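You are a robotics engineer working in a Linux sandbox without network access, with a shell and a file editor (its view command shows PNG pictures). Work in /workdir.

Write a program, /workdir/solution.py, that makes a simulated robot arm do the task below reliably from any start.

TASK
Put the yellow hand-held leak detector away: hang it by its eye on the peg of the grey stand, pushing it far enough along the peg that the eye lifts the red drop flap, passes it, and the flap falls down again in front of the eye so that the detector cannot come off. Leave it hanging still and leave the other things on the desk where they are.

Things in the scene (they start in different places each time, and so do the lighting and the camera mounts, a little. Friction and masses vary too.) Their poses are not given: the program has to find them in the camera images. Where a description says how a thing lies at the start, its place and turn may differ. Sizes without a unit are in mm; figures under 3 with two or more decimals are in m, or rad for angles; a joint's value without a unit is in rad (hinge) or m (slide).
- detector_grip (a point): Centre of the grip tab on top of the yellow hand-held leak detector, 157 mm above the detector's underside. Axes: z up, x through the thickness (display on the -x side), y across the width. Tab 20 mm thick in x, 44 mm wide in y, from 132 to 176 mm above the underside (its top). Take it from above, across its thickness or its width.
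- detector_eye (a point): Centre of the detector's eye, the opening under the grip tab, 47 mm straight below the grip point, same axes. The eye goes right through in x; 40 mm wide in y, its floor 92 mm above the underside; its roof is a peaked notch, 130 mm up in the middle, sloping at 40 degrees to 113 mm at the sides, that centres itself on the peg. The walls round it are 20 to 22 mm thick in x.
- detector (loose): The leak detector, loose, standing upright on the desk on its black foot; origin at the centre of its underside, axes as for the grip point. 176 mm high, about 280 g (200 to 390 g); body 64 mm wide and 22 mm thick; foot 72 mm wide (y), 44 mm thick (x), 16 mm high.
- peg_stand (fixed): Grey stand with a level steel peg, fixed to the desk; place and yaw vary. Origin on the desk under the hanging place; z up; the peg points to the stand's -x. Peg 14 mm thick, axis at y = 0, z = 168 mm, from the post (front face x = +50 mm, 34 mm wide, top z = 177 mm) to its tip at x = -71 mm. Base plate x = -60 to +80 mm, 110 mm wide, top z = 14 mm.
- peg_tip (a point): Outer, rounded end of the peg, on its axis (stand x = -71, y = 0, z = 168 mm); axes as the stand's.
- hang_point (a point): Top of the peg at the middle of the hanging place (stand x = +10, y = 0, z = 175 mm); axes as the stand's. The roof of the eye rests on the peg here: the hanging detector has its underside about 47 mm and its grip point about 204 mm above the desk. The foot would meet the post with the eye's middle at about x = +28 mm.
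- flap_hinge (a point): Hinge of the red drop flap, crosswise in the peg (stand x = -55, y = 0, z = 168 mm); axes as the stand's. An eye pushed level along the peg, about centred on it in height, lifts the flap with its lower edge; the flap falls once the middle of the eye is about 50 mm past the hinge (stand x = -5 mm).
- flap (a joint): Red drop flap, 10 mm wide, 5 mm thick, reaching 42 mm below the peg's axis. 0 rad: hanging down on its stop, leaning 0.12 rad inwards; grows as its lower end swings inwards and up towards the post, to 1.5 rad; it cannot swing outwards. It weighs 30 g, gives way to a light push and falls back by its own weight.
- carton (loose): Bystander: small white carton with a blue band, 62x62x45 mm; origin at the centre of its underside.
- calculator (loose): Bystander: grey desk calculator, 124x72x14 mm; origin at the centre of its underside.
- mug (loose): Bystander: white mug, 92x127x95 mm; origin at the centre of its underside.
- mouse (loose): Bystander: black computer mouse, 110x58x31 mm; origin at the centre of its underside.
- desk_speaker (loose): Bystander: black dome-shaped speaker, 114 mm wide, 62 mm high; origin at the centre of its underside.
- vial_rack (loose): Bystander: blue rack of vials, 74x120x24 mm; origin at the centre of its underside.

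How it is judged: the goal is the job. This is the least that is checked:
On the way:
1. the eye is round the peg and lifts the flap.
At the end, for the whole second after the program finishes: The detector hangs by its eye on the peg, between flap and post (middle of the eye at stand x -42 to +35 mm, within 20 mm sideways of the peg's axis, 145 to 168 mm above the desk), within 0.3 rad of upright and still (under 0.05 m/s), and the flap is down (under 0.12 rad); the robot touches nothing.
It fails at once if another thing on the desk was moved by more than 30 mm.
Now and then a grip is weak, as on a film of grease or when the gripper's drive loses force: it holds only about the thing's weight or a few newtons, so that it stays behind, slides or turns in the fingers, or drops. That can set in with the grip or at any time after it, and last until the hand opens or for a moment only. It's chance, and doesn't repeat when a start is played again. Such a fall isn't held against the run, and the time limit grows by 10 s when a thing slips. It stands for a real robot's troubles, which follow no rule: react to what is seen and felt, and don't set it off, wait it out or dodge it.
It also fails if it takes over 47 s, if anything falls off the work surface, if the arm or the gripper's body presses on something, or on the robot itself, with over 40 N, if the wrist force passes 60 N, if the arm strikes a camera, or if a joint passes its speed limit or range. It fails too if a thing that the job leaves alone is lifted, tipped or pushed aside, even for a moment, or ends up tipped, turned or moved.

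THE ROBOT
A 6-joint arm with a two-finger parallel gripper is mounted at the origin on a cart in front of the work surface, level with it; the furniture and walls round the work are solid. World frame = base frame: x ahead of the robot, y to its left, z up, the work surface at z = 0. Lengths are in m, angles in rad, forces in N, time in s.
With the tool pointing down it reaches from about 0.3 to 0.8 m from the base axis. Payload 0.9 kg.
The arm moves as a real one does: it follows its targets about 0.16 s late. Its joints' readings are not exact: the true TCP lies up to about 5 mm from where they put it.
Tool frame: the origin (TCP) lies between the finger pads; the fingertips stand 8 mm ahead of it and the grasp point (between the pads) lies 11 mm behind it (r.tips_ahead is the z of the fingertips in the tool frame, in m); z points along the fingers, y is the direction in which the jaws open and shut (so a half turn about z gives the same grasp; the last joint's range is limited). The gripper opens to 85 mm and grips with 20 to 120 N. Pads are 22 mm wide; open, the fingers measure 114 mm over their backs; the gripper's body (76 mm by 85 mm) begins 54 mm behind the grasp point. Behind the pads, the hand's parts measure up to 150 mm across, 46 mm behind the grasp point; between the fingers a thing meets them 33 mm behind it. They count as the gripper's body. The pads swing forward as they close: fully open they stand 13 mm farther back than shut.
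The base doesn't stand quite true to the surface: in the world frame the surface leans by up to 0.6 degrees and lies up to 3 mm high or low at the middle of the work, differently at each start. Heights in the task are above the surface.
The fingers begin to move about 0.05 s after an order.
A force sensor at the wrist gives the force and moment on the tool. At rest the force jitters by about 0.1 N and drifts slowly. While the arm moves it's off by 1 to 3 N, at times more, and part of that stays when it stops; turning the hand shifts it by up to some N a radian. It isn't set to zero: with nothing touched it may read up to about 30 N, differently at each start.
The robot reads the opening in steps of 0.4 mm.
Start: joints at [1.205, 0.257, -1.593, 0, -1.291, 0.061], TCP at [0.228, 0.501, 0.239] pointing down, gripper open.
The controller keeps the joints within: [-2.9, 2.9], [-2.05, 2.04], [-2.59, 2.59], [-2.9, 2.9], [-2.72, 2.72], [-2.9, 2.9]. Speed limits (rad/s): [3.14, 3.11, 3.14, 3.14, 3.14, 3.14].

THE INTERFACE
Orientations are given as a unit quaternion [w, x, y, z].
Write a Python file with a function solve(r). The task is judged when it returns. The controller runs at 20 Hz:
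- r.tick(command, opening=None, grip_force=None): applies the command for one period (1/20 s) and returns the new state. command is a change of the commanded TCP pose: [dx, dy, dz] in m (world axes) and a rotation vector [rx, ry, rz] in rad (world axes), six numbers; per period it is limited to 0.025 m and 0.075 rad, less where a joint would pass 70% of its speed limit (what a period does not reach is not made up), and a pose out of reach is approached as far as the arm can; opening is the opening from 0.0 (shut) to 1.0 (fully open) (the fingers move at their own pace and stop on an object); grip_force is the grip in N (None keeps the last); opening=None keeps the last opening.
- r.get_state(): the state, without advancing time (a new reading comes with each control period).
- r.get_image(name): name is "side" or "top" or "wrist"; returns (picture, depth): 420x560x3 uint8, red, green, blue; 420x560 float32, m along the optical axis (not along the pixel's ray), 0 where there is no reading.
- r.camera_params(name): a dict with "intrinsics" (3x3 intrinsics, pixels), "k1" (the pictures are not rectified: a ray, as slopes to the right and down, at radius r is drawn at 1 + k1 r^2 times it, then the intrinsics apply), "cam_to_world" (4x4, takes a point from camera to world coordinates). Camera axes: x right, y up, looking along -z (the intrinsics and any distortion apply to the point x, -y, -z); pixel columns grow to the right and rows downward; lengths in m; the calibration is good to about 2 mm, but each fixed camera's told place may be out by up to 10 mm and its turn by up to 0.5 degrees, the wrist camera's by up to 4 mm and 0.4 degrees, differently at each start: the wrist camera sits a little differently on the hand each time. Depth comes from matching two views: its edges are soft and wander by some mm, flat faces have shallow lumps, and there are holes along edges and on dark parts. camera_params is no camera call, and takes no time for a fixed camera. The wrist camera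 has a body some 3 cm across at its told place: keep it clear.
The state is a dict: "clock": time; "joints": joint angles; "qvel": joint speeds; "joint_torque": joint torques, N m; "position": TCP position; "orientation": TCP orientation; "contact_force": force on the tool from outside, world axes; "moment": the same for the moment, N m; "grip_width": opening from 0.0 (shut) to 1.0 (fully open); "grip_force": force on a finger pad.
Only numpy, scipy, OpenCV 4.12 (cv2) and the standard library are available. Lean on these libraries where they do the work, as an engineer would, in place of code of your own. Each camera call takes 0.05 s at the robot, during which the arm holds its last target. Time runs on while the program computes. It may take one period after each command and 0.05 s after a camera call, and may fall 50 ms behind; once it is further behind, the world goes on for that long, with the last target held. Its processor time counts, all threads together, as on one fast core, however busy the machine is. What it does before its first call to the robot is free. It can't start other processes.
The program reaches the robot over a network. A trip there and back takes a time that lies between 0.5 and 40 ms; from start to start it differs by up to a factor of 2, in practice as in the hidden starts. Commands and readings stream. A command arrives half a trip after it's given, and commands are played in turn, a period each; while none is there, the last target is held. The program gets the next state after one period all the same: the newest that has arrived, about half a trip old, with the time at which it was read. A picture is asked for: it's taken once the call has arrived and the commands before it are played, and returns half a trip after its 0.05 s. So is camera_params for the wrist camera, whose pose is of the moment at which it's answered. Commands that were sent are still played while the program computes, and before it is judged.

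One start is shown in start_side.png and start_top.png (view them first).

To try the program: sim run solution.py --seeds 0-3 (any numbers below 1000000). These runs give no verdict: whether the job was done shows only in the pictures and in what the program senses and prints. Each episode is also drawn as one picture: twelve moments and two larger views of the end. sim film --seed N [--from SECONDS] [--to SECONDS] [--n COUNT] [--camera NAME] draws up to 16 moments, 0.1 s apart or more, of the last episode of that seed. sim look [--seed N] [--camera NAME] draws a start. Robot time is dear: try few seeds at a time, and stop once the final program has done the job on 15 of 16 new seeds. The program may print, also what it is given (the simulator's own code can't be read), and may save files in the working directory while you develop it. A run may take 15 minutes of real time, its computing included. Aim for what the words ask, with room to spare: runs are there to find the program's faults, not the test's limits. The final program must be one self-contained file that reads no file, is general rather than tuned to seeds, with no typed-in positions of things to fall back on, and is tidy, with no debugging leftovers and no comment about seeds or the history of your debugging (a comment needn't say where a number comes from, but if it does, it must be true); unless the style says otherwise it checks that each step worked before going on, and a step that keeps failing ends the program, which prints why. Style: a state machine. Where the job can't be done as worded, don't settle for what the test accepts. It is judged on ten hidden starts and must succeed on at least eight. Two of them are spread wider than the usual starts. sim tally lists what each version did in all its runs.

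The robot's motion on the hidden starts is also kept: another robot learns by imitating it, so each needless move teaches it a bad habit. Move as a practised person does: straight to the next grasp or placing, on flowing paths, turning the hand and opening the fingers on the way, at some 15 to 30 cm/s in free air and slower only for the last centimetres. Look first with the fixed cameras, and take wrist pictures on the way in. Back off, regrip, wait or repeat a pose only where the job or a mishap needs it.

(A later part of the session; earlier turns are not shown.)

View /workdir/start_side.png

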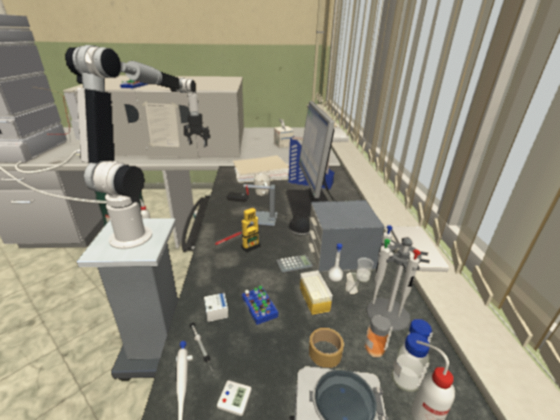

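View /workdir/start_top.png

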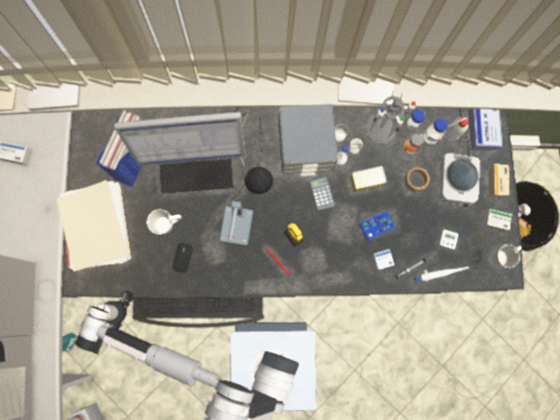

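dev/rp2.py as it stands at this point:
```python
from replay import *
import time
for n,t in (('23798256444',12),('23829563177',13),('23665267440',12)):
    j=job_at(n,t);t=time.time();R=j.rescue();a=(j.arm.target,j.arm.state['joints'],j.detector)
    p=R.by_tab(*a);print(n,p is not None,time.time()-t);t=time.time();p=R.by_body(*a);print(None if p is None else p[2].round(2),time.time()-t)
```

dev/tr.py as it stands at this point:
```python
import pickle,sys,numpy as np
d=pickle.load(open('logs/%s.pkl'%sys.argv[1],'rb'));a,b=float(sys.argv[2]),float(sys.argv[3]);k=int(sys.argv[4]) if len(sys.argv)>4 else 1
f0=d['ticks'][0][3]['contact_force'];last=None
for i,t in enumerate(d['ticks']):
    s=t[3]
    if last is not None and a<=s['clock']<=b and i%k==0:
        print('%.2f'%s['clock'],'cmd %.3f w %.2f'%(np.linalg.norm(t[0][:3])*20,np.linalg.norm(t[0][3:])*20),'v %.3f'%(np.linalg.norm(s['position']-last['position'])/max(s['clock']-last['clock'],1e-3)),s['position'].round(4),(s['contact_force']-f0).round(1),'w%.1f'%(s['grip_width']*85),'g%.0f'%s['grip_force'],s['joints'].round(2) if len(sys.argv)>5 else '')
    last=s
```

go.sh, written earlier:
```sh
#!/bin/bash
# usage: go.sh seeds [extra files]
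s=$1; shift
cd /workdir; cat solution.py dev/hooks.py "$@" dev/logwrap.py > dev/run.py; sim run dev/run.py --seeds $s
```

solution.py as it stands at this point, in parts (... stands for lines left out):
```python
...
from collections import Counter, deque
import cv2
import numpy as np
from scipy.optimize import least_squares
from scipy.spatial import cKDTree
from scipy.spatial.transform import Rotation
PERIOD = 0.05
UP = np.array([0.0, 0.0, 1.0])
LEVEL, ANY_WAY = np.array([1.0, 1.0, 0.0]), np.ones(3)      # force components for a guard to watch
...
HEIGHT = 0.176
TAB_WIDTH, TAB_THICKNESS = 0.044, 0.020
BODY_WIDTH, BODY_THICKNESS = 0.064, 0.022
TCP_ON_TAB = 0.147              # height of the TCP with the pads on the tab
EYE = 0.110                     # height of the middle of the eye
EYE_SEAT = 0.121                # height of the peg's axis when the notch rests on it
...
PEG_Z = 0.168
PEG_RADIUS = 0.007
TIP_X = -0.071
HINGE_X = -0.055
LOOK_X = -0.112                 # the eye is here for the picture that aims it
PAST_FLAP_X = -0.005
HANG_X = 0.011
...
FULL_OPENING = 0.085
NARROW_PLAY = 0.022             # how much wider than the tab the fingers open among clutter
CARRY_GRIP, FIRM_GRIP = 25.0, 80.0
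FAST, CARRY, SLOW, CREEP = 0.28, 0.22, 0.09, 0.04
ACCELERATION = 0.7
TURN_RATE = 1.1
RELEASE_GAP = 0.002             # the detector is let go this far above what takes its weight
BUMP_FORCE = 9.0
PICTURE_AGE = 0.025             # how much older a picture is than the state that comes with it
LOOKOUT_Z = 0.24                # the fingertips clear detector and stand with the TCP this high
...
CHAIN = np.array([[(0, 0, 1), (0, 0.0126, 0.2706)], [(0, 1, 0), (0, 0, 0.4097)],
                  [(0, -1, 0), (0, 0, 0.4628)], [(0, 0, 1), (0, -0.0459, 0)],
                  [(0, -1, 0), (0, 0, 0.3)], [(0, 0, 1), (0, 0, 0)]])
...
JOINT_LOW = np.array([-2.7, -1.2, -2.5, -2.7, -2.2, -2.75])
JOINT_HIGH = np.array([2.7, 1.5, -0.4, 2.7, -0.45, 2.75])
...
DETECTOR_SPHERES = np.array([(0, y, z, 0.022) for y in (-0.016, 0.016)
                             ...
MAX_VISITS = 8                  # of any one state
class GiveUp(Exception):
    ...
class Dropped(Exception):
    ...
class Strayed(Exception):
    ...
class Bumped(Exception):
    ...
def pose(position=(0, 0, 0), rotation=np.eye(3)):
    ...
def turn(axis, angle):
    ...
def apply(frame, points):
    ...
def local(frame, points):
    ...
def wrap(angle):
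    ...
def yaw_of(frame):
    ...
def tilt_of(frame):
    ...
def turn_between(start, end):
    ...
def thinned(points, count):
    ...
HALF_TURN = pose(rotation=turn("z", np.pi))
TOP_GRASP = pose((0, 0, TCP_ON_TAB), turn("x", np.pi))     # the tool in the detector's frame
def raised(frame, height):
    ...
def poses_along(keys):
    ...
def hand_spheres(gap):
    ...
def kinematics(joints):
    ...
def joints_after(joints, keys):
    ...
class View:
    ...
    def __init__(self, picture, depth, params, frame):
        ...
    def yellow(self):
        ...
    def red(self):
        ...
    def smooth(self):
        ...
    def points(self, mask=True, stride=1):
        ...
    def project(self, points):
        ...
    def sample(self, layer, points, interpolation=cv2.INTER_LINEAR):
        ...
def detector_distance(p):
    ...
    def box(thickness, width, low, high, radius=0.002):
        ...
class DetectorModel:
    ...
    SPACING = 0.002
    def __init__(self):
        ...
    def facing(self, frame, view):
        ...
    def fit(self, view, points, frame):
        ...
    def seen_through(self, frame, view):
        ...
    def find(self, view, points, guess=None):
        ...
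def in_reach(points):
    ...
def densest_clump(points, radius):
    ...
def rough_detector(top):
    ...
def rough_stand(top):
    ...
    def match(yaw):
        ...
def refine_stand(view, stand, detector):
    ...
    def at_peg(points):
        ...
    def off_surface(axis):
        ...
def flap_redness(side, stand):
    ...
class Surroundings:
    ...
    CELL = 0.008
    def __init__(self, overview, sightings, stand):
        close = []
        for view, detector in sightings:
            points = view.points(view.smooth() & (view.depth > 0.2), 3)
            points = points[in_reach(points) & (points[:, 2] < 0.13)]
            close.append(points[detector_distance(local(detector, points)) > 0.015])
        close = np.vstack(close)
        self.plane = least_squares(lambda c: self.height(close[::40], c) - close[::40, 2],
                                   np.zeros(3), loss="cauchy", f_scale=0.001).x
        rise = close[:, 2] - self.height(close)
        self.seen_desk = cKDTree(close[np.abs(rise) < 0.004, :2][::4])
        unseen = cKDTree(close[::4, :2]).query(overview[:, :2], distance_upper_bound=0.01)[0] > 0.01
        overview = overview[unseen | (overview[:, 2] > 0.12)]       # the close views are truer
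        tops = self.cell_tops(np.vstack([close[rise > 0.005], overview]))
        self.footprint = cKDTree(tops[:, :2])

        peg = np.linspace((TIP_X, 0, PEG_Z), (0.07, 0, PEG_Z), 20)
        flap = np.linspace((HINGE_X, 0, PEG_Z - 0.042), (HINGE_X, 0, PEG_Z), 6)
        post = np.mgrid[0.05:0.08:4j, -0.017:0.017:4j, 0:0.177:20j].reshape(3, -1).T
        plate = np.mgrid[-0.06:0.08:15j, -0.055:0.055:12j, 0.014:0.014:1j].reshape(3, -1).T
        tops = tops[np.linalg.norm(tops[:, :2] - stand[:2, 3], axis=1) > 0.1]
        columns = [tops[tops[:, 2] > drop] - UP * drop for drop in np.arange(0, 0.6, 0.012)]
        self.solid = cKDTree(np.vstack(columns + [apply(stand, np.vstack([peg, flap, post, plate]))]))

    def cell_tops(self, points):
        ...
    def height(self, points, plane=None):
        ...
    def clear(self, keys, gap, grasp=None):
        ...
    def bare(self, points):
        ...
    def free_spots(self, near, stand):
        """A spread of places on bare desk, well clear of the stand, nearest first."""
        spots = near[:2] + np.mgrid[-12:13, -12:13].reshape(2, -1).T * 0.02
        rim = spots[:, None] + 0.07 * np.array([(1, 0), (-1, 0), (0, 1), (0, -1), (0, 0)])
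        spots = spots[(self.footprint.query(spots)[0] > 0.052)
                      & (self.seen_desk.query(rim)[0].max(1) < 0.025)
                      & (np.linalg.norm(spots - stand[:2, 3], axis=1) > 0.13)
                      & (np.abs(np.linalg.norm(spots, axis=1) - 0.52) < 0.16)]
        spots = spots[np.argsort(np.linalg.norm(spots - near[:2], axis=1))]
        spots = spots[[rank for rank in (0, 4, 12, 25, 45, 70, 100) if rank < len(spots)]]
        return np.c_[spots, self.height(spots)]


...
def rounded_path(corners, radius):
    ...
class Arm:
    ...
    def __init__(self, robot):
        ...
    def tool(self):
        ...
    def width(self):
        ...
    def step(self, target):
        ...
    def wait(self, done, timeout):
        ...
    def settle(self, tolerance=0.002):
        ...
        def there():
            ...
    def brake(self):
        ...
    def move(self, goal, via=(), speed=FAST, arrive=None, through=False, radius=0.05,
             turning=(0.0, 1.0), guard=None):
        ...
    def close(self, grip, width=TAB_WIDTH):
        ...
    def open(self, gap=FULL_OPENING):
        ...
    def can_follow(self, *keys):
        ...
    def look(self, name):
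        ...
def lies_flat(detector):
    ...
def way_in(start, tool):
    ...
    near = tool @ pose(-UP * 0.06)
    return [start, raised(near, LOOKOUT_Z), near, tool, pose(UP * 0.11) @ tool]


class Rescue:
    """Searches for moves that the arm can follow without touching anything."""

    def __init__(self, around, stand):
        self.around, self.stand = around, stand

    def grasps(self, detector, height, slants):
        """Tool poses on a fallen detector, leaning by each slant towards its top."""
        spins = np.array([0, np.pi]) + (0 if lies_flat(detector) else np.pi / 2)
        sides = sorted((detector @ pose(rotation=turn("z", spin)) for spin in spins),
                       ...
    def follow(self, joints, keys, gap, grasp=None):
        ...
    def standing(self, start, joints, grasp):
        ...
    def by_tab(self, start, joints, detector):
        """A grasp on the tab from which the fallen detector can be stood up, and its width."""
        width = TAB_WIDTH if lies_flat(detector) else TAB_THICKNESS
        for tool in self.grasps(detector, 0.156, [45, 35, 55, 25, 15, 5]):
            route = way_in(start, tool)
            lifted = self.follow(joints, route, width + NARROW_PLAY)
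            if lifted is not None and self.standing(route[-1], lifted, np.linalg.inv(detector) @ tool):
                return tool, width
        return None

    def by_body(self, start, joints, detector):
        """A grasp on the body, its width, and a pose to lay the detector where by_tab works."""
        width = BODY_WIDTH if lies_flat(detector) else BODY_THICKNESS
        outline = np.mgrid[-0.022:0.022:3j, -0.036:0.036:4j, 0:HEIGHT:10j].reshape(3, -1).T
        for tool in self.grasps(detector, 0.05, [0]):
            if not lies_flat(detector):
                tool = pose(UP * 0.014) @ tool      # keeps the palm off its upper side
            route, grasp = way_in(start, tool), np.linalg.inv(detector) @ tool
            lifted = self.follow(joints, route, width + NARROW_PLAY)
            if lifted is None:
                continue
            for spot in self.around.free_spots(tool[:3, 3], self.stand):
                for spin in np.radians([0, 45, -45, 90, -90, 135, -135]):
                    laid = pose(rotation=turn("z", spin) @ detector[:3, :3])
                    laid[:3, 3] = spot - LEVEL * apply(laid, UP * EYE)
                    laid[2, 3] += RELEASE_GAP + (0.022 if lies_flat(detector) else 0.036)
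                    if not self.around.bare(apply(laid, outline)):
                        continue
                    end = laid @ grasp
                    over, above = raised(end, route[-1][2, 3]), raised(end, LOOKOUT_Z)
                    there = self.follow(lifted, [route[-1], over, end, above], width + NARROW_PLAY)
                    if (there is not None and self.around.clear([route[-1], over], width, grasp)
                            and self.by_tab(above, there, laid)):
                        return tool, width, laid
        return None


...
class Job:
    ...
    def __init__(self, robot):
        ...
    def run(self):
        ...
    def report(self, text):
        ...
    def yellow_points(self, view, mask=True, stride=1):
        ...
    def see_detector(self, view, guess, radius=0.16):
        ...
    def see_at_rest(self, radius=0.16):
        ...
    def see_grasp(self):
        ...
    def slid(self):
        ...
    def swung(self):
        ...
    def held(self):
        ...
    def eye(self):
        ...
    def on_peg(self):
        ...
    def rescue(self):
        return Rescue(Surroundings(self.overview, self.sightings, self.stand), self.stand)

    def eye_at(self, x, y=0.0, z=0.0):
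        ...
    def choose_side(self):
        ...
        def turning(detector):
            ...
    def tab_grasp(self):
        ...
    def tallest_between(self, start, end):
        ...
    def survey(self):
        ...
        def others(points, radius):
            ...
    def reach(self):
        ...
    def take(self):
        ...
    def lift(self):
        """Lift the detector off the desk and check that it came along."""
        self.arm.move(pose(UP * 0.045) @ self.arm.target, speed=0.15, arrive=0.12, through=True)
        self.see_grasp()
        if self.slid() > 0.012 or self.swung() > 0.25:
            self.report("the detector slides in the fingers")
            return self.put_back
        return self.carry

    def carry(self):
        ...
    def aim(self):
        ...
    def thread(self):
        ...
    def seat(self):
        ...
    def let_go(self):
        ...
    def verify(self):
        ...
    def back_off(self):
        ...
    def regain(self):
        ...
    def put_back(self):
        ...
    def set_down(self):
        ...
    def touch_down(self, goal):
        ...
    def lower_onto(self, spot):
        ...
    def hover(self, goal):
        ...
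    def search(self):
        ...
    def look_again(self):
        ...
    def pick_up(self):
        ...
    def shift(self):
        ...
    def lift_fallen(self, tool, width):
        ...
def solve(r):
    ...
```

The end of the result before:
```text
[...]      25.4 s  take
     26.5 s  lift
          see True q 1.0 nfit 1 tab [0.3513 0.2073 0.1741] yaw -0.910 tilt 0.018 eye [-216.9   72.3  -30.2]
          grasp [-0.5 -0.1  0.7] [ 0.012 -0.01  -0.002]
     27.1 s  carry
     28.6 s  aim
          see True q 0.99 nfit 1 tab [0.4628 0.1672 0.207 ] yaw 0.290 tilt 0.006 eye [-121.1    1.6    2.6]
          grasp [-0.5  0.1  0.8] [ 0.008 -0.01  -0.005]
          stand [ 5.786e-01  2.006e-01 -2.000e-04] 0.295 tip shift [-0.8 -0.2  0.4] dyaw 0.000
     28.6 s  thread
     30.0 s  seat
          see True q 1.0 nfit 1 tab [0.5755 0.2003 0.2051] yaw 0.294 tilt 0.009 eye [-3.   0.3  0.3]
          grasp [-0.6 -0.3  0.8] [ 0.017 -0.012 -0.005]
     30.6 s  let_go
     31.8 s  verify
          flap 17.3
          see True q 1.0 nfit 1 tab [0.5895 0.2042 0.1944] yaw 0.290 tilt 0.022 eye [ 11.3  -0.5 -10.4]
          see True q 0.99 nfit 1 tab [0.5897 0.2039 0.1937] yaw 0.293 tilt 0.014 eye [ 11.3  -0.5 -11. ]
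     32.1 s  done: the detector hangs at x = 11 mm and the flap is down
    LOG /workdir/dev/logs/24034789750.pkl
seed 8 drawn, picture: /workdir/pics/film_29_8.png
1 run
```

```bash
cd /workdir; python - <<'E'
exec(open('dev/ed.py').read())
rep('''        outline = np.mgrid[-0.022:0.022:3j, -0.036:0.036:4j, 0:HEIGHT:10j].reshape(3, -1).T
''','')
rep('''                    laid[2, 3] += RELEASE_GAP + (0.022 if lies_flat(detector) else 0.036)
                    if not self.around.bare(apply(laid, outline)):''','''                    laid[2, 3] += spot[2] + 2 * RELEASE_GAP - apply(laid, self.shape)[:, 2].min()
                    if not self.around.bare(apply(laid, self.shape[::20])):''')
rep('''    def __init__(self, around, stand):
        self.around, self.stand = around, stand''','''    def __init__(self, around, stand, shape):
        self.around, self.stand, self.shape = around, stand, shape''')
rep('''        return Rescue(Surroundings(self.overview, self.sightings, self.stand), self.stand)''','''        around = Surroundings(self.overview, self.sightings, self.stand)
        return Rescue(around, self.stand, self.model.surface)''')
rep('''        spots = spots[(self.footprint''','''        ahead, aside = ((spots - stand[:2, 3]) @ stand[:2, :2]).T
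        spots = spots[(self.footprint''')
rep('(np.linalg.norm(spots - stand[:2, 3], axis=1) > 0.13)','((ahead < -0.13) | (np.abs(aside) > 0.13))')
rep('if self.slid() > 0.012 or self.swung() > 0.25:','if self.grasp[2, 3] > TCP_ON_TAB + 0.006 or self.swung() > 0.2:')
save()
E
cd dev; python rp2.py | grep -c .; cd ..; awk 'length>100{print FILENAME":"FNR": "length}' solution.py; python -m pyflakes solution.py; sed -n 1,110p solution.py; sed -n '/^class Job/,$p' solution.py
```

```text
15
solution.py:425: 102
solution.py:673: 103
"""Hang the leak detector on the peg of its stand, behind the drop flap.

The top camera gives the rough places of detector and stand.  The hand takes the tab across
its width, so that the wrist camera has the eye and the peg in one picture; shape models
fitted to its depth tell how the detector sits in the fingers and where the peg is.

Poses are 4x4 matrices; lengths are in m.
"""
from collections import Counter, deque

import cv2
import numpy as np
from scipy.optimize import least_squares
from scipy.spatial import cKDTree
from scipy.spatial.transform import Rotation

PERIOD = 0.05
UP = np.array([0.0, 0.0, 1.0])
LEVEL, ANY_WAY = np.array([1.0, 1.0, 0.0]), np.ones(3)      # force components for a guard to watch

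# Detector, in its own frame.
HEIGHT = 0.176
TAB_WIDTH, TAB_THICKNESS = 0.044, 0.020
BODY_WIDTH, BODY_THICKNESS = 0.064, 0.022
TCP_ON_TAB = 0.147              # height of the TCP with the pads on the tab
EYE = 0.110                     # height of the middle of the eye
EYE_SEAT = 0.121                # height of the peg's axis when the notch rests on it

# Stand, in its own frame.
PEG_Z = 0.168
PEG_RADIUS = 0.007
TIP_X = -0.071
HINGE_X = -0.055
LOOK_X = -0.112                 # the eye is here for the picture that aims it
PAST_FLAP_X = -0.005
HANG_X = 0.011

# Hand and motion.
FULL_OPENING = 0.085
NARROW_PLAY = 0.022             # how much wider than the tab the fingers open among clutter
CARRY_GRIP, FIRM_GRIP = 25.0, 80.0
FAST, CARRY, SLOW, CREEP = 0.28, 0.22, 0.09, 0.04
ACCELERATION = 0.7
TURN_RATE = 1.1
RELEASE_GAP = 0.002             # the detector is let go this far above what takes its weight
BUMP_FORCE = 9.0
PICTURE_AGE = 0.025             # how much older a picture is than the state that comes with it

LOOKOUT_Z = 0.24                # the fingertips clear detector and stand with the TCP this high

# Each joint's axis and the link that follows it, fitted to the arm's own readings.
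CHAIN = np.array([[(0, 0, 1), (0, 0.0126, 0.2706)], [(0, 1, 0), (0, 0, 0.4097)],
                  [(0, -1, 0), (0, 0, 0.4628)], [(0, 0, 1), (0, -0.0459, 0)],
                  [(0, -1, 0), (0, 0, 0.3)], [(0, 0, 1), (0, 0, 0)]])
# Joint ranges that keep off the stops, the singular poses and the arm's own links.
JOINT_LOW = np.array([-2.7, -1.2, -2.5, -2.7, -2.2, -2.75])
JOINT_HIGH = np.array([2.7, 1.5, -0.4, 2.7, -0.45, 2.75])

# Spheres (x, y, z, radius) round the detector.
DETECTOR_SPHERES = np.array([(0, y, z, 0.022) for y in (-0.016, 0.016)
                             for z in (0.016, 0.05, 0.085, 0.12)])

MAX_VISITS = 8                  # of any one state


class GiveUp(Exception):
    """The job cannot be finished."""


class Dropped(Exception):
    """The fingers no longer hold the tab."""


class Strayed(Exception):
    """The arm does not follow its commands."""


class Bumped(Exception):
    """A guarded move met resistance."""


# ---------------------------------------------------------------- geometry

def pose(position=(0, 0, 0), rotation=np.eye(3)):
    matrix = np.eye(4)
    matrix[:3, :3], matrix[:3, 3] = rotation, position
    return matrix


def turn(axis, angle):
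    return Rotation.from_euler(axis, angle).as_matrix()


def apply(frame, points):
    return np.asarray(points) @ frame[:3, :3].T + frame[:3, 3]


def local(frame, points):
    return (np.asarray(points) - frame[:3, 3]) @ frame[:3, :3]


def wrap(angle):
    return (angle + np.pi) % (2 * np.pi) - np.pi


def yaw_of(frame):
    return np.arctan2(frame[1, 0], frame[0, 0])


def tilt_of(frame):
class Job:
    """The state machine: each state is a method that returns the next, or None at the end."""

    def __init__(self, robot):
        self.model = DetectorModel()
        self.arm = Arm(robot)
        self.stand = None           # pose of the stand
        self.detector = None        # pose of the detector when it was last seen
        self.grasp = TOP_GRASP      # pose of the tool in the detector's frame, as measured
        self.taken = TOP_GRASP      # the same, as it was when the fingers closed
        self.home = None            # pose in which the detector was last taken from the desk
        self.overview = None        # points of the taller things, from the top camera
        self.decoys = None          # points of other yellow things
        self.flap_down = None       # redness of the hanging flap in the side view
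        self.sightings = []         # wrist views of the desk, with the detector's pose in each

    def run(self):
        state, visits = self.survey, Counter()
        while state:
            name = state.__name__
            visits[name] += 1
            if visits[name] > MAX_VISITS:
                raise GiveUp(f"step '{name}' keeps failing")
            self.report(name)
            try:
                state = state()
            except Dropped:
                self.report("the detector slipped out of the fingers")
                self.arm.brake()
                state = self.search
            except Strayed:
                self.report("the arm has left its path")
                state = self.regain

    def report(self, text):
        print(f"{self.arm.state['clock']:5.1f} s  {text}")

    # ---- measuring

    def yellow_points(self, view, mask=True, stride=1):
        """Yellow points that were not there on other things at the start."""
        points = view.points(view.yellow() & mask, stride)
        points = points[in_reach(points)]
        return points[self.decoys.query(points, distance_upper_bound=0.03)[0] > 0.03]

    def see_detector(self, view, guess, radius=0.16):
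        """Update the detector's pose from a wrist view; False if it is not recognised."""
        points = self.yellow_points(view, view.smooth(), 2)
        points = points[np.linalg.norm(points - apply(guess, UP * EYE), axis=1) < radius]
        found = self.model.find(view, points, guess)
        if found is None:
            return False
        self.detector = found if found[:3, 0] @ guess[:3, 0] > 0 else found @ HALF_TURN
        if view.frame[2, 3] > 0.28:
            self.sightings.append((view, self.detector))
        return True

    def see_at_rest(self, radius=0.16):
        """Watch the detector until it is still; False if it is not seen or does not stop."""
        last, misses = None, 0
        for _ in range(20):
            kept = len(self.sightings)
            if self.see_detector(self.arm.look("wrist"), self.detector, radius):
                ends = apply(self.detector, [UP * 0.04, UP * HEIGHT])
                if last is not None and np.linalg.norm(ends - last, axis=1).max() < 0.003:
                    return True
                last = ends
                del self.sightings[kept:]
            else:
                last, misses = None, misses + 1
                if misses == 2:
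                    break
        return False

    def see_grasp(self):
        """Measure how the detector sits in the fingers; returns the view."""
        for _ in range(2):
            view = self.arm.look("wrist")
            tool = view.frame @ np.linalg.inv(self.arm.mount)
            if self.see_detector(view, tool @ np.linalg.inv(self.grasp)):
                self.grasp = np.linalg.inv(self.detector) @ tool
                if self.slid() < 0.04:
                    return view
        raise Dropped

    def slid(self):
        """How far the detector has slid in the fingers."""
        return np.linalg.norm(self.grasp[:3, 3] - self.taken[:3, 3])

    def swung(self):
        """How far the detector has turned in the fingers."""
        return np.linalg.norm(turn_between(self.taken, self.grasp))

    def held(self):
        """Pose of the held detector once the arm has reached its target."""
        return self.arm.target @ np.linalg.inv(self.grasp)

    def eye(self):
        """The middle of the eye in the stand's frame, with z from the peg's axis."""
        return local(self.stand, apply(self.detector, UP * EYE)) - UP * PEG_Z

    def on_peg(self):
        x, y, z = self.eye()
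        return TIP_X - 0.008 < x < 0.04 and abs(y) < 0.016 and abs(z) < 0.018

    # ---- planning

    def rescue(self):
        around = Surroundings(self.overview, self.sightings, self.stand)
        return Rescue(around, self.stand, self.model.surface)

    def eye_at(self, x, y=0.0, z=0.0):
        """Tool pose that holds the detector upright with its eye at this place by the peg."""
        return self.stand @ pose((x, y, PEG_Z + z - EYE)) @ self.grasp

    def choose_side(self):
        """Of the two ways round to take the tab, choose the one that needs less turning."""
        def turning(detector):
            return (abs(wrap(yaw_of(detector) - yaw_of(self.stand)))
                    + 0.5 * np.linalg.norm(turn_between(self.arm.target, detector @ TOP_GRASP)))

        sides = sorted([self.detector, self.detector @ HALF_TURN], key=turning)
        for side in sides:
            if self.arm.can_follow(raised(side @ TOP_GRASP, LOOKOUT_Z)):
                self.detector = side
                return
        raise GiveUp("the detector is out of the arm's reach")

    def tab_grasp(self):
        """Tool pose on the tab; straight down unless the detector really leans."""
        goal = self.detector @ TOP_GRASP
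        if tilt_of(self.detector) < 0.06:
            goal[:3, :3] = turn("z", yaw_of(self.detector)) @ TOP_GRASP[:3, :3]
        return goal

    def tallest_between(self, start, end):
        """Height of the tallest bystander in the corridor between two places."""
        points = self.overview[self.overview[:, 2] < 0.13]
        points = points[np.linalg.norm(points[:, :2] - self.stand[:2, 3], axis=1) > 0.11]
        line = cKDTree(np.linspace(start[:2], end[:2], 30))
        heights = points[line.query(points[:, :2], distance_upper_bound=0.06)[0] < 0.06, 2]
        return np.sort(heights)[-5] if len(heights) >= 5 else 0.0

    # ---- states of an undisturbed run

    def survey(self):
        """Find detector and stand with the fixed cameras."""
        top = self.arm.look("top")
        self.detector, self.stand = rough_detector(top), rough_stand(top)
        if self.detector is None or self.stand is None:
            self.report("the top camera does not show both detector and stand")
            return self.survey
        side = self.arm.look("side")
        self.flap_down = flap_redness(side, self.stand)

        def others(points, radius):
            return points[np.linalg.norm(points[:, :2] - self.detector[:2, 3], axis=1) > radius]

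        self.decoys = cKDTree(others(np.vstack([v.points(v.yellow()) for v in (top, side)]), 0.1))
        points = others(top.points(), 0.065)
        on_desk = (points[:, 0] > 0.32) & (points[:, 0] < 1.0) & (np.abs(points[:, 1]) < 0.7)
        points = points[on_desk] - UP * np.median(points[on_desk & (points[:, 2] < 0.03), 2])
        self.overview = points[points[:, 2] > 0.03]
        return self.reach

    def reach(self):
        """Swing over to the detector and take a close picture while coming down to it."""
        self.choose_side()
        rough = self.tab_grasp()
        above = raised(rough, LOOKOUT_Z)
        self.arm.move(above, via=[above[:3, 3] + UP * 0.04], arrive=0.11, through=True,
                      radius=0.10, turning=(0.0, 0.85))
        if not self.see_detector(self.arm.look("wrist"), self.detector):
            self.arm.brake()
            return self.search
        error = self.tab_grasp()[:3, 3] - rough[:3, 3]      # the top camera misplaces all alike
        self.stand, self.overview = pose(error) @ self.stand, self.overview + error
        return self.take

    def take(self):
        """Come down round the tab and close the fingers."""
        goal = self.tab_grasp()
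        x, y, z = local(goal, self.arm.target[:3, 3])
        via = [apply(goal, -UP * 0.045)]
        if z > -0.045:
            via = [apply(goal, (x, y, -0.045)), *via] if np.hypot(x, y) > 0.008 else []
        self.arm.move(goal, via, speed=0.16, arrive=SLOW, radius=0.03, turning=(0.0, 0.65))
        if not (self.arm.settle(0.004) and self.arm.close(CARRY_GRIP)):
            self.report("the fingers did not get the tab")
            return self.search
        self.grasp = self.taken = TOP_GRASP
        if self.on_peg():
            self.see_grasp()
            return self.thread
        self.home = self.detector
        return self.lift

    def lift(self):
        """Lift the detector off the desk and check that it came along."""
        self.arm.move(pose(UP * 0.045) @ self.arm.target, speed=0.15, arrive=0.12, through=True)
        self.see_grasp()
        if self.grasp[2, 3] > TCP_ON_TAB + 0.006 or self.swung() > 0.2:
            self.report("the detector slides in the fingers")
            return self.put_back
        return self.carry

    def carry(self):
        """Carry it round to the front of the peg."""
        here, goal = self.arm.target[:3, 3], self.eye_at(LOOK_X)
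        x, y, _ = local(self.stand, here)
        via = [here.copy(), self.eye_at(LOOK_X - 0.035)[:3, 3]]
        if x > LOOK_X - 0.02 and abs(y) > 0.03:
            via.insert(1, self.eye_at(LOOK_X - 0.03, np.clip(y, -0.08, 0.08))[:3, 3])
        clear = self.tallest_between(here, via[-1]) + 0.02 + self.grasp[2, 3]
        for point in via:
            point[2] = max(goal[2, 3], clear, here[2])
        self.arm.move(goal, via, speed=CARRY, arrive=0.07, through=True, radius=0.06,
                      turning=(0.05, 0.85))
        return self.aim

    def aim(self):
        """Measure eye and peg in one picture."""
        view = self.see_grasp()
        if self.slid() > 0.022 or self.swung() > 0.35:
            self.report("the detector has shifted too far in the fingers")
            self.arm.brake()
            return self.set_down
        stand = refine_stand(view, self.stand, self.detector)
        if stand is None:
            self.report("the peg is not where it was expected")
            self.arm.settle()
            return self.aim
        self.stand = stand
        return self.thread

    def thread(self):
        """Push the eye along the peg, centred on it, so that it lifts the flap and passes it."""
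        x = local(self.stand, apply(self.held(), UP * EYE))[0]
        lined_up = x if self.on_peg() else min(x + 0.015, TIP_X - 0.024)
        try:
            self.arm.move(self.eye_at(max(HANG_X - 0.008, lined_up)),
                          via=[self.eye_at(lined_up)[:3, 3]], speed=SLOW, arrive=0.05,
                          through=True, radius=0.01, turning=(0.0, 0.25), guard=LEVEL)
        except Bumped:
            self.report("the detector met resistance")
            return self.back_off
        return self.seat

    def seat(self):
        """Check that the eye is round the peg, and lower its notch onto the hanging place."""
        self.see_grasp()
        if not self.on_peg():
            self.report("the eye is not round the peg")
            return self.back_off
        if self.slid() > 0.03 or self.swung() > 0.25:
            self.report("the detector lags behind the fingers")
            return self.let_go
        goal = self.eye_at(HANG_X, z=EYE - EYE_SEAT + RELEASE_GAP)
        try:
            self.arm.move(goal, via=[np.r_[goal[:2, 3], self.arm.target[2, 3]]], speed=CREEP,
                          radius=0.01, guard=ANY_WAY)
        except Bumped:
            self.report("the notch met the peg early")
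        return self.let_go

    def let_go(self):
        """Open the fingers and rise clear of the tab."""
        self.arm.settle()
        self.detector = self.held()
        self.arm.open()
        self.arm.move(self.arm.target @ pose(-UP * 0.07), speed=0.2)
        return self.verify

    def verify(self):
        """Check that the detector hangs still behind the flap, and that the flap is down."""
        flap_is_down = flap_redness(self.arm.look("side"), self.stand) > 0.4 * self.flap_down
        if not (self.see_at_rest() and self.on_peg()):
            self.report("the detector does not hang still on the peg")
            return self.search
        x = self.eye()[0]
        if x < (PAST_FLAP_X - 0.02 if flap_is_down else HANG_X - 0.008):
            self.report("the eye is not past the flap")
            return self.take
        if not flap_is_down:
            self.report("the flap is not seen hanging down")
            return self.verify
        self.report(f"done: the detector hangs at x = {1000 * x:.0f} mm and the flap is down")
        return None

    # ---- states that deal with mishaps

    def back_off(self):
        """After a hitch at the peg, push on if the eye is round it, else withdraw and aim anew."""
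        self.arm.settle()
        self.see_grasp()
        if self.on_peg():
            return self.seat if self.eye()[0] > PAST_FLAP_X else self.thread
        back = LOOK_X - max(self.eye()[0], local(self.stand, self.arm.target[:3, 3])[0])
        self.arm.move(pose(back * self.stand[:3, 0]) @ self.arm.target, speed=SLOW)
        self.arm.settle()
        return self.aim

    def regain(self):
        """Go on from where the arm really is."""
        self.arm.settle()
        return self.set_down if self.arm.held_width else self.search

    def put_back(self):
        """Stand the detector where it was just lifted from, to take it anew."""
        self.arm.settle()
        self.lower_onto(self.home[:3, 3])
        return self.search

    def set_down(self):
        """Stand the held detector on the nearest bare desk, to take it anew."""
        route = self.rescue().standing(self.arm.target, self.arm.state["joints"], self.grasp)
        if route is None:
            raise GiveUp("there is no place to stand the detector")
        over, spot = route
        self.arm.move(over, speed=CARRY)
        self.arm.settle()
        self.lower_onto(spot)
        self.arm.move(self.arm.target @ pose(-UP * 0.055), speed=0.2)
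        self.choose_side()
        self.hover(raised(self.tab_grasp(), LOOKOUT_Z))
        return self.search

    def touch_down(self, goal):
        """Go to a pose just short of a contact, and stop if the contact comes early."""
        try:
            self.arm.move(goal, speed=0.12, arrive=CREEP, turning=(0.0, 0.6), guard=ANY_WAY)
        except Bumped:
            self.report("contact came early")
        self.arm.settle()

    def lower_onto(self, spot):
        """Bring the held detector upright down onto a spot below it, and let go."""
        self.see_grasp()
        if self.detector[2, 3] > spot[2] + 0.004:
            standing = pose(spot + UP * RELEASE_GAP, turn("z", yaw_of(self.detector)))
            self.touch_down(standing @ self.grasp)
        self.detector = self.held()
        self.arm.open()

    def hover(self, goal):
        """Rise clear of everything and go to a pose above the desk."""
        start = self.arm.target
        climb = raised(start, goal[2, 3])[:3, 3]
        legs = np.linalg.norm([climb - start[:3, 3], goal[:3, 3] - climb], axis=1)
        self.arm.move(goal, via=[climb], speed=CARRY, radius=0.03,
                      turning=(0.7 * legs[0] / (legs.sum() + 1e-6), 1.0))
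        self.arm.settle()

    def search(self):
        """Find out what has become of the detector, first from where the hand is."""
        if self.arm.target[2, 3] < 0.13:        # down among the clutter, open no wider than needed
            self.arm.open(max(self.arm.width(), TAB_THICKNESS) + NARROW_PLAY)
            return self.look_again
        self.arm.open()
        self.arm.settle()
        if self.see_at_rest(radius=0.4):
            middle = apply(self.detector, UP * HEIGHT / 2)
            aside = np.linalg.norm(LEVEL * (middle - self.arm.target[:3, 3]))
            if tilt_of(self.detector) < 0.5 and aside < 0.15:
                self.choose_side()
                return self.take
            if aside < 0.04 and self.arm.target[2, 3] > LOOKOUT_Z - 0.01:
                return self.pick_up
            return self.look_again
        for name in ("wrist", "side", "top"):
            points = self.yellow_points(self.arm.look(name))
            if len(points) > 40:
                place = densest_clump(thinned(points, 500), 0.08).mean(0)
                break
        else:
            self.report("no camera shows the detector")
            place = self.arm.target[:3, 3] * LEVEL + self.stand[:3, 1] * 0.1
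        self.detector = pose(place - UP * HEIGHT / 2)
        return self.look_again

    def look_again(self):
        """Put the hand, pointing down, over the place where the detector is thought to be."""
        place = apply(self.detector, UP * HEIGHT / 2)
        position = (*place[:2], max(LOOKOUT_Z, place[2] + 0.13))
        yaws = np.arctan2(place[1], place[0]) + np.linspace(-2, 2, 17)
        goals = [pose(position, turn("z", yaw) @ TOP_GRASP[:3, :3]) for yaw in yaws]
        goals.sort(key=lambda goal: np.linalg.norm(turn_between(self.arm.target, goal)))
        for goal in goals:
            if self.arm.can_follow(raised(self.arm.target, position[2]), goal):
                self.hover(goal)
                return self.search
        raise GiveUp("the detector is out of the arm's reach")

    def pick_up(self):
        """Lift the fallen detector by its tab, with the hand slanted so that it can stand it up."""
        plan = self.rescue().by_tab(self.arm.target, self.arm.state["joints"], self.detector)
        if plan is None:
            self.report("the hand cannot get at the tab")
            return self.shift
        return self.set_down if self.lift_fallen(*plan) else self.look_again

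    def shift(self):
        """Lay the fallen detector where the hand can get at its tab."""
        plan = self.rescue().by_body(self.arm.target, self.arm.state["joints"], self.detector)
        if plan is None:
            raise GiveUp("the detector has fallen where the hand cannot get at it")
        tool, width, laid = plan
        if self.lift_fallen(tool, width):
            end = laid @ self.grasp
            self.arm.move(raised(end, self.arm.target[2, 3]), speed=CARRY)
            self.touch_down(end)
            self.detector = self.held()
            self.arm.open(width + NARROW_PLAY)
            self.arm.move(pose(UP * 0.08) @ self.arm.target, speed=0.2)
        return self.look_again

    def lift_fallen(self, tool, width):
        """Take the fallen detector at a planned tool pose and lift it; False if that fails."""
        grasp = np.linalg.inv(self.detector) @ tool
        start, high, near, _, _ = (key[:3, 3] for key in way_in(self.arm.target, tool))
        legs = np.linalg.norm([high - start, near - high], axis=1)
        self.arm.opening = min((width + NARROW_PLAY) / FULL_OPENING, 1.0)
        self.arm.move(pose(near, tool[:3, :3]), via=[high], speed=CARRY, radius=0.03,
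                      turning=(0.0, (legs[0] + 0.02) / legs.sum()))
        self.arm.settle()
        if not self.see_detector(self.arm.look("wrist"), self.detector):
            return False
        self.touch_down(raised(self.detector @ grasp, tool[2, 3]))
        if not self.arm.close(FIRM_GRIP, width):
            self.report("the fingers did not get the detector")
            self.arm.open(width + NARROW_PLAY)
            self.arm.move(self.arm.target @ pose(-UP * 0.06), speed=SLOW)
            return False
        self.grasp = self.taken = np.linalg.inv(self.detector) @ self.arm.target
        self.arm.move(pose(UP * 0.11) @ self.arm.target, speed=0.15)
        self.see_grasp()
        return True


def solve(r):
    job = Job(r)
    try:
        job.run()
    except GiveUp as reason:
        job.report(f"giving up: {reason}")
```

```bash
cd /workdir; python - <<'E'
exec(open('dev/ed.py').read())
rep('''LEVEL, ANY_WAY = np.array([1.0, 1.0, 0.0]), np.ones(3)      # force components for a guard to watch''','''LEVEL, ANY_WAY = np.array([1.0, 1.0, 0.0]), np.ones(3)      # pick the components of a vector''')
rep('''    def tallest_between(self, start, end):
        """Height of the tallest bystander in the corridor between two places."""''','''    def tallest_along(self, path):
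        """Height of the tallest bystander in the corridor along a path."""''')
rep('cKDTree(np.linspace(start[:2], end[:2], 30))','cKDTree(np.linspace(path[:-1], path[1:], 30).reshape(-1, 3)[:, :2])')
rep('self.tallest_between(here, via[-1])','self.tallest_along(via)')
rep('''        self.decoys = cKDTree(others(np.vstack([v.points(v.yellow()) for v in (top, side)]), 0.1))
''','''        yellow = np.vstack([view.points(view.yellow() & view.smooth()) for view in (top, side)])
        self.decoys = cKDTree(others(yellow, 0.1))
''')
rep('''        self.solid = cKDTree(np.vstack(columns + [apply(stand, np.vstack([peg, flap, post, plate]))]))''','''        parts = [apply(stand, part) for part in (peg, flap, post, plate)]
        self.solid = cKDTree(np.vstack(columns + parts))''')
rep('''            if lifted is not None and self.standing(route[-1], lifted, np.linalg.inv(detector) @ tool):''','''            grasp = np.linalg.inv(detector) @ tool
            if lifted is not None and self.standing(route[-1], lifted, grasp):''')
rep('''fitted to its depth tell how the detector sits in the fingers and where the peg is.
''','''fitted to its depth tell how the detector sits in the fingers and where the peg is.

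Undisturbed, the states run: survey, reach, take, lift, carry, aim, thread, seat, let_go, verify.
A detector that slips is put down or looked for, stood up if it has fallen, and taken anew.
''')
save()
E
sim run solution.py --seeds 100-107 | grep -vE ' s  (survey|reach|take|lift|carry|aim|thread|seat|let_go|verify)$|printed'
```

```text
seed 100: ran (12.95 s, 0.23 s of it while the program computed)
  peaks (forces smoothed over 0.04 s; joint_speed as a share of its limit): {'wrist_N': 4.72, 'joint_speed': 0.29}
     11.6 s  done: the detector hangs at x = 12 mm and the flap is down
seed 101: ran (11.92 s, 0.25 s of it while the program computed)
  peaks (forces smoothed over 0.04 s; joint_speed as a share of its limit): {'wrist_N': 8.73, 'joint_speed': 0.46}
     10.6 s  done: the detector hangs at x = 12 mm and the flap is down
seed 102: ran (14.32 s, 0.25 s of it while the program computed)
  peaks (forces smoothed over 0.04 s; joint_speed as a share of its limit): {'wrist_N': 27.65, 'joint_speed': 0.22}
     13.0 s  done: the detector hangs at x = 11 mm and the flap is down
seed 103: ran (15.85 s, 0.26 s of it while the program computed)
  peaks (forces smoothed over 0.04 s; joint_speed as a share of its limit): {'wrist_N': 4.64, 'joint_speed': 0.4}
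      6.2 s  the detector slides in the fingers
      6.2 s  put_back
      6.3 s  the detector slipped out of the fingers
      6.3 s  search
     14.5 s  done: the detector hangs at x = 12 mm and the flap is down
seed 104: ran (12.59 s, 0.23 s of it while the program computed)
  peaks (forces smoothed over 0.04 s; joint_speed as a share of its limit): {'wrist_N': 5.25, 'joint_speed': 0.25}
     11.3 s  done: the detector hangs at x = 12 mm and the flap is down
seed 105: ran (12.99 s, 0.25 s of it while the program computed)
  peaks (forces smoothed over 0.04 s; joint_speed as a share of its limit): {'wrist_N': 6.62, 'joint_speed': 0.28}
     11.7 s  done: the detector hangs at x = 11 mm and the flap is down
seed 106: ran (13.29 s, 0.27 s of it while the program computed)
  peaks (forces smoothed over 0.04 s; joint_speed as a share of its limit): {'wrist_N': 3.88, 'joint_speed': 0.3}
     12.0 s  done: the detector hangs at x = 12 mm and the flap is down
seed 107: ran (12.56 s, 0.23 s of it while the program computed)
  peaks (forces smoothed over 0.04 s; joint_speed as a share of its limit): {'wrist_N': 10.92, 'joint_speed': 0.49}
     11.2 s  done: the detector hangs at x = 12 mm and the flap is down
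seed 100 drawn, picture: /workdir/pics/film_37_100.png
seed 101 drawn, picture: /workdir/pics/film_37_101.png
seed 102 drawn, picture: /workdir/pics/film_37_102.png
seed 103 drawn, picture: /workdir/pics/film_37_103.png
seed 104 drawn, picture: /workdir/pics/film_37_104.png
seed 105 drawn, picture: /workdir/pics/film_37_105.png
seed 106 drawn, picture: /workdir/pics/film_37_106.png
seed 107 drawn, picture: /workdir/pics/film_37_107.png
8 run
```

View /workdir/pics/film_37_102.png

```bash
cd /workdir; dev/go.sh 102; cd dev; python tr.py $(ls -t logs | head -1 | cut -d. -f1) 0 20 | awk '{gsub(/[][]/," ");print}' | awk '{f=sqrt($11^2+$12^2+$13^2); if(f>6.5)print}'
```

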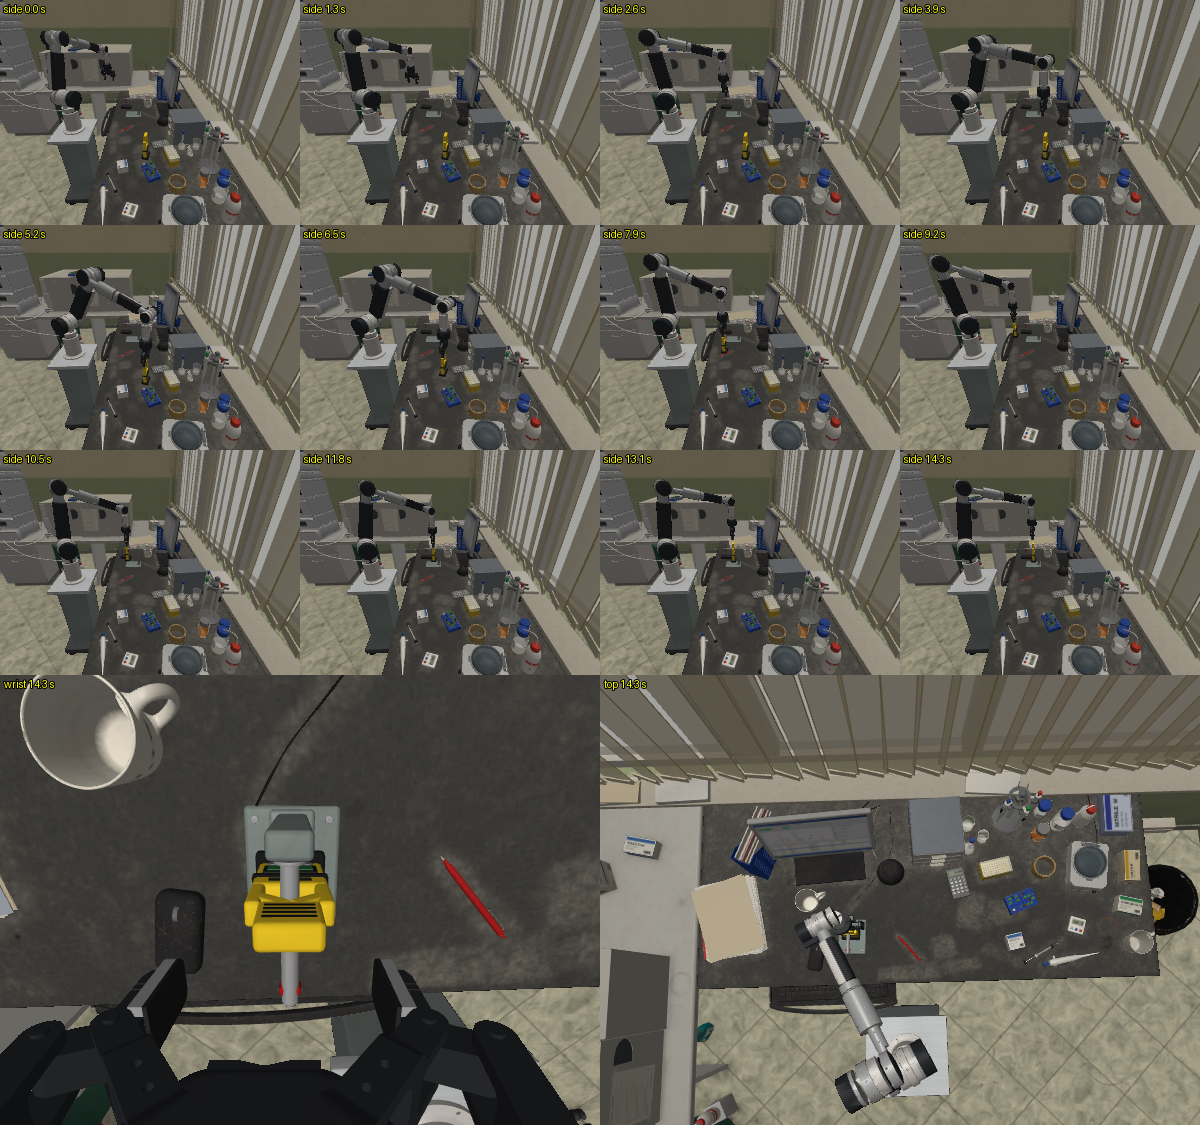

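```text
seed 102: ran (14.26 s, 0.24 s of it while the program computed)
  peaks (forces smoothed over 0.04 s; joint_speed as a share of its limit): {'wrist_N': 28.38, 'joint_speed': 0.22}
  printed:
      0.0 s  survey
          flap 14.4
      0.3 s  reach
          see True q 0.98 nfit 1 tab [ 0.5731 -0.3448  0.1356] yaw -0.260 tilt 0.015 eye [ 128.6 -552.5  -69.4]
      4.3 s  take
      5.6 s  lift
          see True q 0.99 nfit 1 tab [ 0.57   -0.3421  0.1627] yaw -0.263 tilt 0.015 eye [ 139.2 -536.6  -30.8]
          grasp [ 2.6 -0.7 -0.7] [ 0.008 -0.01   0.002]
      6.1 s  carry
      9.4 s  aim
          see True q 1.0 nfit 1 tab [0.3351 0.2051 0.1957] yaw -0.051 tilt 0.011 eye [-123.5   -1.9    2.1]
          grasp [ 2.5  0.5 -0.7] [-0.001 -0.012  0.002]
          stand [ 0.4664  0.2033 -0.0055] -0.045 tip shift [7.7 2.2 6. ] dyaw 0.008
      9.4 s  thread
     10.9 s  seat
          see True q 0.99 nfit 1 tab [0.4637 0.2041 0.1999] yaw -0.049 tilt 0.017 eye [-2.6  0.   0.4]
          grasp [ 2.6 -0.1 -0.7] [ 0.014 -0.011  0.006]
     11.5 s  let_go
     12.7 s  verify
          flap 14.8
          see True q 0.99 nfit 1 tab [0.4777 0.2021 0.1896] yaw -0.052 tilt 0.023 eye [ 11.4  -1.6 -10. ]
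          see True q 0.99 nfit 1 tab [0.4778 0.203  0.189 ] yaw -0.048 tilt 0.029 eye [ 11.4  -0.8 -10.5]
     12.9 s  done: the detector hangs at x = 11 mm and the flap is down
    LOG /workdir/dev/logs/24150293356.pkl
seed 102 drawn, picture: /workdir/pics/film_38_102.png
1 run
5.58 cmd 0.000 w 0.00 v 0.027   0.5742 -0.3438  0.1371    0.9 16.3 39.3  w48.8 g19 
5.62 cmd 0.016 w 0.00 v 0.016   0.5746 -0.3439  0.1378   -5.1  6.5 31.8  w43.5 g46 
5.67 cmd 0.047 w 0.00 v 0.001   0.5747 -0.3439  0.1379   -1.6  5.9 27.5  w43.5 g45 
5.72 cmd 0.079 w 0.00 v 0.001   0.5746 -0.3439  0.1378   -1.6  6.1 27.9  w43.5 g45 
5.78 cmd 0.111 w 0.00 v 0.002   0.5746 -0.3439  0.1379   -0.6  5.1 21.6  w43.5 g44 
5.83 cmd 0.139 w 0.00 v 0.004   0.5744 -0.3438  0.1379   2.2 2.4 7.6  w43.5 g42 
7.71 cmd 0.217 w 0.11 v 0.218   0.4387 -0.1007  0.1958   -0.3  0.1 -7.4  w43.5 g42 
7.76 cmd 0.217 w 0.11 v 0.218   0.4336 -0.0911  0.1958   -0.1  0.3 -6.7  w43.5 g42 
8.11 cmd 0.217 w 0.10 v 0.215   0.3979 -0.0243  0.1958    0.1 -0.6 -6.6  w43.5 g42
```

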